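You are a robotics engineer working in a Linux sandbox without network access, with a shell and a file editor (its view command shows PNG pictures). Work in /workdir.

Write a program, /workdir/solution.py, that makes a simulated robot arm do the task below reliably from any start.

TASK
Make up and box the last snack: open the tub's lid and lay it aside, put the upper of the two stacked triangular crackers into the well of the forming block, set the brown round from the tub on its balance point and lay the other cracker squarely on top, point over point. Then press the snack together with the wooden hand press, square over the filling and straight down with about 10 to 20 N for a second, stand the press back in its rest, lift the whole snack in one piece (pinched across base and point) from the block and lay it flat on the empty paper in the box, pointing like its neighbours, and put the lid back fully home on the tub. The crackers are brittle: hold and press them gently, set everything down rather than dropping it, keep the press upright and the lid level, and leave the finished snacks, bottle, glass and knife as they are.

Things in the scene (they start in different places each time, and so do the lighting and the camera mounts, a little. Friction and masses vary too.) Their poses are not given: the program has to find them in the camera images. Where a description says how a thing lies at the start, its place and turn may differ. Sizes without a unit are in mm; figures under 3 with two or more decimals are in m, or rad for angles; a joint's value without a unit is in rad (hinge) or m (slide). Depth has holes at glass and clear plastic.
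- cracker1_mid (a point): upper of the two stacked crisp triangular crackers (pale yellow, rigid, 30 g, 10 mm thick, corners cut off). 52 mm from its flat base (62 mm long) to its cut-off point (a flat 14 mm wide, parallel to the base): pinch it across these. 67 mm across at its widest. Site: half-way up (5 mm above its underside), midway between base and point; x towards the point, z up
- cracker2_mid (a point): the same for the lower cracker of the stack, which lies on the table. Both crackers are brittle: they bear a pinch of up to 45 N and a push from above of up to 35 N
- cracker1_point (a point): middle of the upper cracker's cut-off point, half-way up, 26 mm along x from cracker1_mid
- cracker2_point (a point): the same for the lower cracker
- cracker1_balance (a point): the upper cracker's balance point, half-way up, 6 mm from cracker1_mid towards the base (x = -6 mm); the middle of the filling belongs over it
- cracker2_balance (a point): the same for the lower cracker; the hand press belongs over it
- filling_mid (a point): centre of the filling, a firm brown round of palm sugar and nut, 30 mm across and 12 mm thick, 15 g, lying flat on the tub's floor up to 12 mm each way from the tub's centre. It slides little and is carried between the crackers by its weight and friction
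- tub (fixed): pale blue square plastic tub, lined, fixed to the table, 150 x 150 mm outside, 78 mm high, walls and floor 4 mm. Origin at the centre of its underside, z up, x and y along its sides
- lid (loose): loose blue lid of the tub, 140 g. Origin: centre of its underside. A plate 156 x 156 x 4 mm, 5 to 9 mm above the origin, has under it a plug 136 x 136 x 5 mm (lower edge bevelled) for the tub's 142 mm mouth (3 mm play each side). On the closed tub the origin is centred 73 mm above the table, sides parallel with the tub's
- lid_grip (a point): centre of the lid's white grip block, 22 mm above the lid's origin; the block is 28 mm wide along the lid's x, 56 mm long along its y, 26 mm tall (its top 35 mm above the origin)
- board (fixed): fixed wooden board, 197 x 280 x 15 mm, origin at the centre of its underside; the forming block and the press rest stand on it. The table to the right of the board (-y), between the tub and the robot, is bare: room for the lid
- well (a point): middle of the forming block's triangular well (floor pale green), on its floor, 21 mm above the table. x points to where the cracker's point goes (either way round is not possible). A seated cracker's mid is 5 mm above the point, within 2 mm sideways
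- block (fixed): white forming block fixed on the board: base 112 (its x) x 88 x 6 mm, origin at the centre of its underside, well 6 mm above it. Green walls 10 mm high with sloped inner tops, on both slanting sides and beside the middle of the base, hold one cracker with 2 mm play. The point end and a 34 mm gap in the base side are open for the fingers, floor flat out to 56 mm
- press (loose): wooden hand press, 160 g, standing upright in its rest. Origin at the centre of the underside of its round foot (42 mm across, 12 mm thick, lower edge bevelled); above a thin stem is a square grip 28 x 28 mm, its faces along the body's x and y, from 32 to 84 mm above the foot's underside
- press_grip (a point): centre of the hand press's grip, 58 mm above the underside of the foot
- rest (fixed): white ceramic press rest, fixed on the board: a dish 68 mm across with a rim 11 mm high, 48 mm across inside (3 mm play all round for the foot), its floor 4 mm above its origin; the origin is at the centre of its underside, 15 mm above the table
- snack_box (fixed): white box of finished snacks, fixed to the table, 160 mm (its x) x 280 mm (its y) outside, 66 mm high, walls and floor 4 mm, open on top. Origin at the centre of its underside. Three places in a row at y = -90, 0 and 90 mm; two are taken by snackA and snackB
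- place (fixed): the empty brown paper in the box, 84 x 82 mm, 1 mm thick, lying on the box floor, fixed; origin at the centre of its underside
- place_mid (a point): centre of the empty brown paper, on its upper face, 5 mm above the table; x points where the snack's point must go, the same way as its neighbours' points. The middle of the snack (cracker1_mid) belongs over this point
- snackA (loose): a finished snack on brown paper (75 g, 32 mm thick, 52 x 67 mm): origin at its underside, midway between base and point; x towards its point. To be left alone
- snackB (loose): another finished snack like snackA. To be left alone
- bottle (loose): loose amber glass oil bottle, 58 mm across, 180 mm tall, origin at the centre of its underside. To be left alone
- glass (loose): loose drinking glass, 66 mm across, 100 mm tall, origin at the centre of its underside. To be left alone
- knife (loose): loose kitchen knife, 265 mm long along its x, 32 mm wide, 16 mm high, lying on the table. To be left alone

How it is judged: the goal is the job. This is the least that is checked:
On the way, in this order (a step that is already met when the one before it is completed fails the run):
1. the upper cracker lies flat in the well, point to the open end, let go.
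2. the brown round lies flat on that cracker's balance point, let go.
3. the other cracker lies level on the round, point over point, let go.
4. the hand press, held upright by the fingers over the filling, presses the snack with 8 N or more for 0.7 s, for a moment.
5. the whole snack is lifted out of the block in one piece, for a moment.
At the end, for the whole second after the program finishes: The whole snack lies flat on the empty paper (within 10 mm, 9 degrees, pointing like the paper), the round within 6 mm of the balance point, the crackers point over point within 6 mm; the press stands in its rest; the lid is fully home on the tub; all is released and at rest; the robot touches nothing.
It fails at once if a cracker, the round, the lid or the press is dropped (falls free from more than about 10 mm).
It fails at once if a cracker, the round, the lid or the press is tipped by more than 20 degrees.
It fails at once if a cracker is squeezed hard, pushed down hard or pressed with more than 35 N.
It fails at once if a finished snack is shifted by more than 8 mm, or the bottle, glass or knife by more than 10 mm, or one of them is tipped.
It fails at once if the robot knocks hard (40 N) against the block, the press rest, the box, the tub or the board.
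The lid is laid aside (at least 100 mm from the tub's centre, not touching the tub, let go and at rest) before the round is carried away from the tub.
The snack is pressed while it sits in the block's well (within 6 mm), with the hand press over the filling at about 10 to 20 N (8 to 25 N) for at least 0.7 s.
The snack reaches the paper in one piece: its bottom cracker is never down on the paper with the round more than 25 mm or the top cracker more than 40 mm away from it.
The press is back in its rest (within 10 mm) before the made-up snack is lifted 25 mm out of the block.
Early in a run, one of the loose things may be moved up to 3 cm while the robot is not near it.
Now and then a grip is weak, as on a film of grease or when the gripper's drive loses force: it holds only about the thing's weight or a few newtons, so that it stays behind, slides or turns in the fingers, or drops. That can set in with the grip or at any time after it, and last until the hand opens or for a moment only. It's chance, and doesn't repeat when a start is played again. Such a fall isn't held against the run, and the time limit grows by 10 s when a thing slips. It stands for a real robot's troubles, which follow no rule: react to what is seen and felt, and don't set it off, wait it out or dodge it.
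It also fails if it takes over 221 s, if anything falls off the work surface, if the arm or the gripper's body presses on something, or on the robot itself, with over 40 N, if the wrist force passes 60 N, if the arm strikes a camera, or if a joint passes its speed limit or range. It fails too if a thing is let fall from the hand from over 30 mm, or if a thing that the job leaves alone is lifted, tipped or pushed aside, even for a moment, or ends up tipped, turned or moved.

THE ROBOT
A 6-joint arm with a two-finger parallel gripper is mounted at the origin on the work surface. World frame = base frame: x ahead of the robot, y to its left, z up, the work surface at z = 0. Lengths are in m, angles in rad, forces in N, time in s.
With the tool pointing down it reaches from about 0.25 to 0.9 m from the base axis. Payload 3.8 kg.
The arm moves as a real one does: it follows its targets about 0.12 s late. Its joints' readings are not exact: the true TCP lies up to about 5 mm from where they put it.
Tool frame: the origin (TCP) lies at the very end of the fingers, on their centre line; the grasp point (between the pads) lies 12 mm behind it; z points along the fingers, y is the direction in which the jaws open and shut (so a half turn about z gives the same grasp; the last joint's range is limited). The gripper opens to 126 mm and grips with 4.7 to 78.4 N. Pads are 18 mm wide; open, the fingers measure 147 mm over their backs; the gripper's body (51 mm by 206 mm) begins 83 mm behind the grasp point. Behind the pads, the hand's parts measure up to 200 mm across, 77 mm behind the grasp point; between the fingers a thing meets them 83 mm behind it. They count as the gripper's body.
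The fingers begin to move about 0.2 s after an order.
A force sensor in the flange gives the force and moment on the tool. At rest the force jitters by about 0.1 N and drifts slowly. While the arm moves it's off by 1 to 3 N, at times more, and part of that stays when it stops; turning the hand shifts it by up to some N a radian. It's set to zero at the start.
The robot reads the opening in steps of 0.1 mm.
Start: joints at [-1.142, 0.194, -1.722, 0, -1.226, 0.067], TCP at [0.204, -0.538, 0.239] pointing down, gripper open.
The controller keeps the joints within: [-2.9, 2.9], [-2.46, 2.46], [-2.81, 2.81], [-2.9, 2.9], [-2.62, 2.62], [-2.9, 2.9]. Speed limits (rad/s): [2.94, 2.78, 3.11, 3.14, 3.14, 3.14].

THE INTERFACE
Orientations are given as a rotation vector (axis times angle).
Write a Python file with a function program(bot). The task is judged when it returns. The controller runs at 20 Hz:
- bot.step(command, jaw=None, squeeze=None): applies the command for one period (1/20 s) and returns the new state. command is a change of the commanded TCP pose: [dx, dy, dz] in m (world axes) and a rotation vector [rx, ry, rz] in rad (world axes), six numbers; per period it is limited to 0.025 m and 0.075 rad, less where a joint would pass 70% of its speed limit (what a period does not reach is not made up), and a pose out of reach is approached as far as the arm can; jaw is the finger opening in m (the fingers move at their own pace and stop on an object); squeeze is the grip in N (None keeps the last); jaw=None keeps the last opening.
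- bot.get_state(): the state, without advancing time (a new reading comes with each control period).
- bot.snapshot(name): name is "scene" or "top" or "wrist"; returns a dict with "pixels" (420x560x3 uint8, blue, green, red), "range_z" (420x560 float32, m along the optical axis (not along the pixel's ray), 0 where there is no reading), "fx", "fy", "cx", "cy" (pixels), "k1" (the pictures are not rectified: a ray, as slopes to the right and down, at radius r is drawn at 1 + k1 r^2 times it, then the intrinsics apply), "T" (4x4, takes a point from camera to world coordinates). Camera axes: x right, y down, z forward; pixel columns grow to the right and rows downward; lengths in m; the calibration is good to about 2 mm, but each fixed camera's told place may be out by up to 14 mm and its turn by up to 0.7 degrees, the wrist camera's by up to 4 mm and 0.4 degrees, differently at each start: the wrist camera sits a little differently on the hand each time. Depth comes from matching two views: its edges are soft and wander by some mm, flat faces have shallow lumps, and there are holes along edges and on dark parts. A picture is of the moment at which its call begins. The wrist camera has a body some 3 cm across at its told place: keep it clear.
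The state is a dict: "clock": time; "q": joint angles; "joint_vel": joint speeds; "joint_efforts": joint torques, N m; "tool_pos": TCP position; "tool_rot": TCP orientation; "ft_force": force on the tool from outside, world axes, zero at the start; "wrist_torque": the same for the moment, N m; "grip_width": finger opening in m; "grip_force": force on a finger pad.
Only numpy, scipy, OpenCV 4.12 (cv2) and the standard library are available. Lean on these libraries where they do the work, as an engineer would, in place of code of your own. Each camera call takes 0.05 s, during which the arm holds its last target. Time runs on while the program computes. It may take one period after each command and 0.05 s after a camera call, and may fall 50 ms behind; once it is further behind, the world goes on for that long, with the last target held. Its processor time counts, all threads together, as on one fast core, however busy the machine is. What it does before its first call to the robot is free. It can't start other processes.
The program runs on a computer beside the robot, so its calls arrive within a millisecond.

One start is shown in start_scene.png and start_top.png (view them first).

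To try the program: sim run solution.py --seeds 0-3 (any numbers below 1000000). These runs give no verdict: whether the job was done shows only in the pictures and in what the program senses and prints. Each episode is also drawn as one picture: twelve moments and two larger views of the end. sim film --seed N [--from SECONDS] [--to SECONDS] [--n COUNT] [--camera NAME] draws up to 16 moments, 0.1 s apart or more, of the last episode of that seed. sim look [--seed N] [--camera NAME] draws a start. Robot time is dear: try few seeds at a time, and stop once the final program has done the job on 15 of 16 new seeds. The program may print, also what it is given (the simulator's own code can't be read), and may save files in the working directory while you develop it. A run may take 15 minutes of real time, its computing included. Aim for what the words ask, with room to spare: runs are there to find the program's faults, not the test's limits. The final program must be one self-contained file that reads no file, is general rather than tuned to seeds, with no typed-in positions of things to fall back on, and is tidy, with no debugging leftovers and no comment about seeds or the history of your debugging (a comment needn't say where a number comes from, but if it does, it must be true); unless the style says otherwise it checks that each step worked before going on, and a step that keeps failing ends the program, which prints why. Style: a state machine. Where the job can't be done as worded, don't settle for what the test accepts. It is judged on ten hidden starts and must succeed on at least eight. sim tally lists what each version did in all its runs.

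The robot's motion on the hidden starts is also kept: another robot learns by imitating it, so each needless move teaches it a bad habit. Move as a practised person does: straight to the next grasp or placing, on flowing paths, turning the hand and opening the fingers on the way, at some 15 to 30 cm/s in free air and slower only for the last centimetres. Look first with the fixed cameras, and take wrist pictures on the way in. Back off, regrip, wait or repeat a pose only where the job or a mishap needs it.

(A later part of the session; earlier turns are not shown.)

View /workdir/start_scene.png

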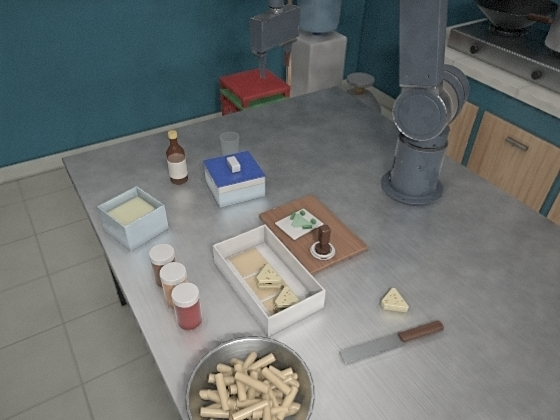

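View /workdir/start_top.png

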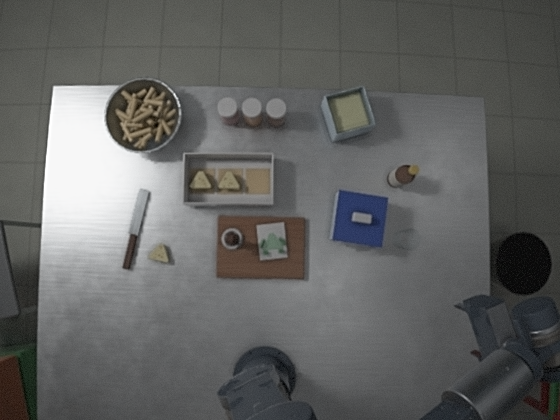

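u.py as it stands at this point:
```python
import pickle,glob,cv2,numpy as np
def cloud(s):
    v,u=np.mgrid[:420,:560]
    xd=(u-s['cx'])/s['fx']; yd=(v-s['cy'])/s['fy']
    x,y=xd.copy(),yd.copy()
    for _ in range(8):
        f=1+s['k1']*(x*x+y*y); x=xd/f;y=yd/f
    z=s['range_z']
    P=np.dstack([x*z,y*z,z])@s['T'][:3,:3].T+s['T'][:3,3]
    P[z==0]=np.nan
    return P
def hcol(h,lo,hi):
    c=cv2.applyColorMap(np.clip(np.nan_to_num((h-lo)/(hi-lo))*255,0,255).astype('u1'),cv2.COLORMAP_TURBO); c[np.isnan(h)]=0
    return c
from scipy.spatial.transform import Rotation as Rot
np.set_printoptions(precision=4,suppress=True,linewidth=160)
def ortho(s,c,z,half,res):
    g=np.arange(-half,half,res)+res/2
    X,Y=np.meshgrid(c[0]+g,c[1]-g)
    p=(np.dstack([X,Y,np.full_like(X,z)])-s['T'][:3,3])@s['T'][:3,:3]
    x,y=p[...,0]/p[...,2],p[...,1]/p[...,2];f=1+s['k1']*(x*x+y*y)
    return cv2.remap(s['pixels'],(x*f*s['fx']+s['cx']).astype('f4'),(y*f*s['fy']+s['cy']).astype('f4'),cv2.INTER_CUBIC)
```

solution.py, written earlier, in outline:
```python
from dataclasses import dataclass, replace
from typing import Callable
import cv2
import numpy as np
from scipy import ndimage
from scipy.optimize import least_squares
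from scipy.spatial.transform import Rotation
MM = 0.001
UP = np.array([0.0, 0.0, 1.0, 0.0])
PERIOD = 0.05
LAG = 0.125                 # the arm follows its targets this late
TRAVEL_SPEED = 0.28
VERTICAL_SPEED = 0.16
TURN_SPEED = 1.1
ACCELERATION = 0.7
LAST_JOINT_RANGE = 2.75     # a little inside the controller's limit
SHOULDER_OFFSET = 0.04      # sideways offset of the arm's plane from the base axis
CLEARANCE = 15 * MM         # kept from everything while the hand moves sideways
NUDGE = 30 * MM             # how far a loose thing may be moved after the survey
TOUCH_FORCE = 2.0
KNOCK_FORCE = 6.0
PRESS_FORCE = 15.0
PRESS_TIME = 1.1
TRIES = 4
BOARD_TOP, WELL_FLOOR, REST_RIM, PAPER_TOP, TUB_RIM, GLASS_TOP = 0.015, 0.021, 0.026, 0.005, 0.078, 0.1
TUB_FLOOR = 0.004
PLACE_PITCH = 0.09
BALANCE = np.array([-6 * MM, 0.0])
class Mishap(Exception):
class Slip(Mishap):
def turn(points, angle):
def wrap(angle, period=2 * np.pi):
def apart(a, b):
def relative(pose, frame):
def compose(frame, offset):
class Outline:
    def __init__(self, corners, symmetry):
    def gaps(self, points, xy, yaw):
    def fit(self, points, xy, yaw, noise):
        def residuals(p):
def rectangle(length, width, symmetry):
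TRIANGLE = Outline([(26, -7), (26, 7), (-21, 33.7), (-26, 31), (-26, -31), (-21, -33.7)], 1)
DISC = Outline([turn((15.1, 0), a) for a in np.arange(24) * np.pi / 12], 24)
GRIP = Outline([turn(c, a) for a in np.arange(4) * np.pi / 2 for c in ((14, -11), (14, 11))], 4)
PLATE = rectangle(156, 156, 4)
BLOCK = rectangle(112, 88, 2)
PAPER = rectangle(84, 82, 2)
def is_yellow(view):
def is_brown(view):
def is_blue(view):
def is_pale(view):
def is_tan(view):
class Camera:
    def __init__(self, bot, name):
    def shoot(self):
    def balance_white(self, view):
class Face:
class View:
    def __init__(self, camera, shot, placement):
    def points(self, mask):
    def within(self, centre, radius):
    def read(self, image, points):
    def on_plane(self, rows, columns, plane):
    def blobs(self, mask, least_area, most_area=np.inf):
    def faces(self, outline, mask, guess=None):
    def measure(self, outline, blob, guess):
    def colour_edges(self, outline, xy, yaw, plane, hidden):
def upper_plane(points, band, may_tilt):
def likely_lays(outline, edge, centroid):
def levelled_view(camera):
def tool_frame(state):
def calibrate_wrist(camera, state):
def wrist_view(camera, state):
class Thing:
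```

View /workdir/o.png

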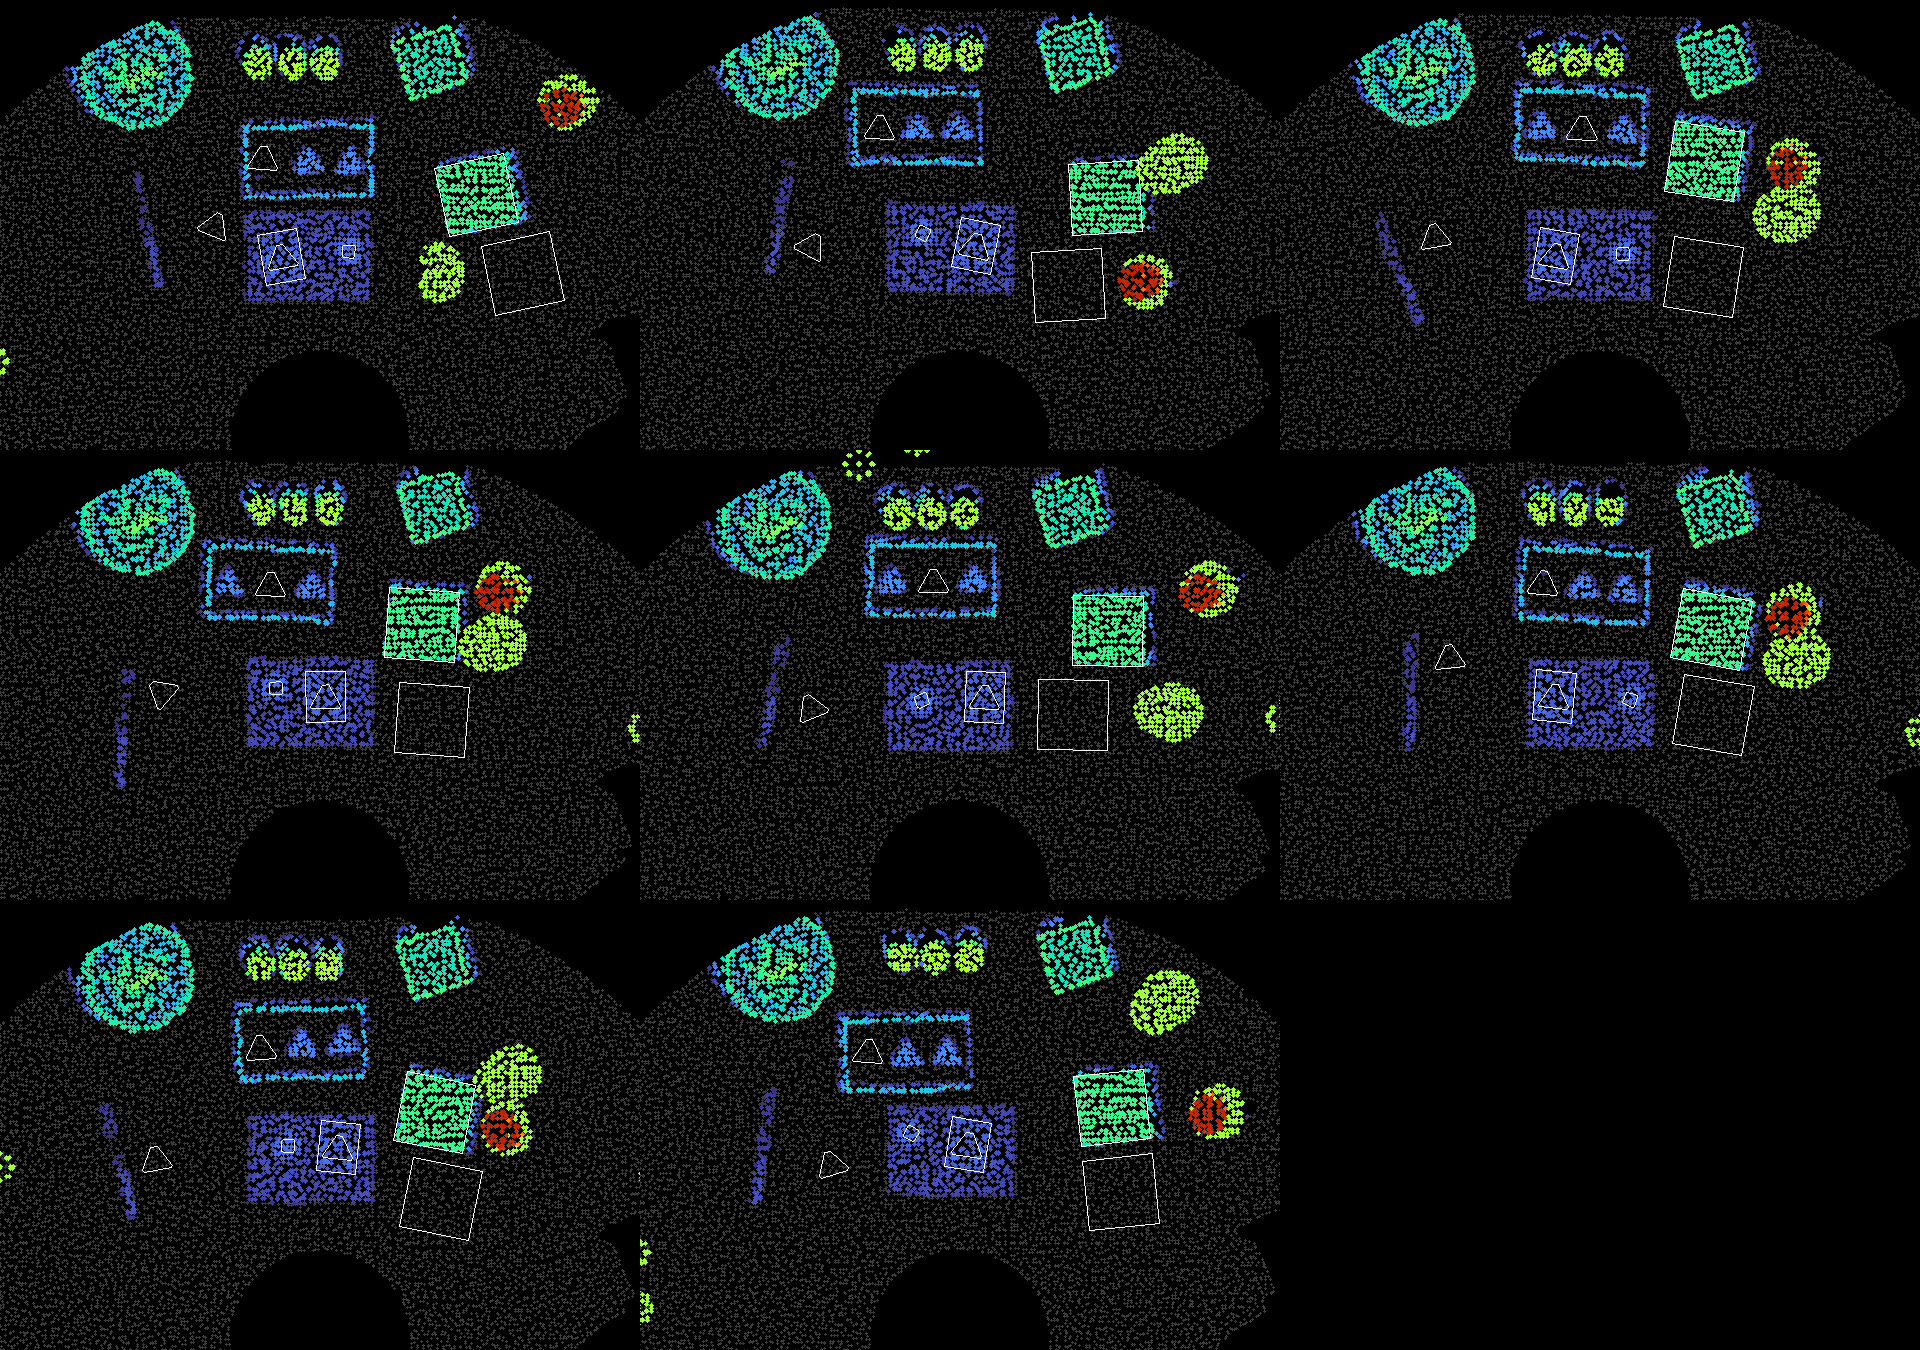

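```bash
cd /workdir; cat > off2.py <<'E'
from u import *
import solution as S, time
cv2.setNumThreads(1)
class B:
    def __init__(s,d): s.d=d
    def snapshot(s,n): return s.d[n]
d=pickle.load(open(glob.glob('data/v*.pkl')[0],'rb')); b=B(d)
L=S.Layout(S.levelled_view(S.Camera(b,'top')));w=S.Camera(b,'wrist'); S.calibrate_wrist(w,d['state'])
for n,s,st in d['w']:
    b.d['wrist']=s; t=time.process_time(); v=S.wrist_view(w,st); t1=time.process_time()
    o,c,g,gg={'li':(S.PLATE,S.is_blue,L.lid,0),'pr':(S.GRIP,S.is_brown,L.press,0),'we':(S.BLOCK,S.is_pale,L.well,1),'pa':(S.PAPER,S.is_tan,L.paper,1),'cr':(S.TRIANGLE,S.is_yellow,L.stack,0)}[n[:2]]
    F=v.faces(o,c(v)&(abs(v.height-g[2])<.008)&v.within(g,o.radius+.015),g if gg else None)
    print(n,'%.0f %.0f ms'%((t1-t)*1e3,(time.process_time()-t1)*1e3),[(f.pose*[1e3,1e3,1e3,57.3],round(f.tilt,3),round(f.misfit,2)) for f in F])
E
OMP_NUM_THREADS=1 OPENBLAS_NUM_THREADS=1 python3 off2.py
```

```text
lid1 17 38 ms [(array([ 508.6948, -342.3988,   80.0963,    6.3971]), 0.005, np.float64(0.47))]
lid2mov 116 40 ms [(array([ 508.9939, -342.5051,   80.0793,    6.4767]), 0.005, np.float64(0.47))]
lid2 19 43 ms [(array([ 508.9267, -341.778 ,   79.9937,    6.4334]), 0.005, np.float64(0.42))]
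press1 25 25 ms [(array([454.9333, 104.8461, 100.8178,  70.5493]), 0.025, np.float64(0.47))]
press2mov 38 25 ms [(array([455.217 , 104.6492, 100.8799, -21.2061]), 0.025, np.float64(0.46))]
press2 18 25 ms [(array([455.0856, 104.6964, 100.7103, -20.5341]), 0.013, np.float64(0.38))]
well1 16 31 ms [(array([427.6182, -21.2971,  19.4796, 350.8418]), 0.004, np.float64(0.38))]
well2mov 14 20 ms [(array([428.0196, -21.3927,  19.5041, 350.8426]), 0.005, np.float64(0.36))]
well2 14 19 ms [(array([427.5933, -21.0568,  19.4486, 350.8826]), 0.004, np.float64(0.33))]
paper1 12 18 ms [(array([626.1267, 205.4314,   2.9958,   1.3967]), 0.003, np.float64(0.35))]
paper2mov 11 20 ms [(array([626.1863, 206.0073,   3.0093,   1.6885]), 0.004, np.float64(0.37))]
paper2 15 21 ms [(array([625.9497, 205.4585,   2.9151,   1.5156]), 0.004, np.float64(0.31))]
cr1 13 26 ms [(array([388.3909, 284.3416,  18.4262,  13.5369]), 0.002, np.float64(0.39))]
cr2mov 11 27 ms [(array([388.6189, 284.1278,  18.4503,  13.2652]), 0.002, np.float64(0.47))]
cr2 12 29 ms [(array([387.9295, 283.4403,  18.388 ,  13.2674]), 0.002, np.float64(0.34))]
```

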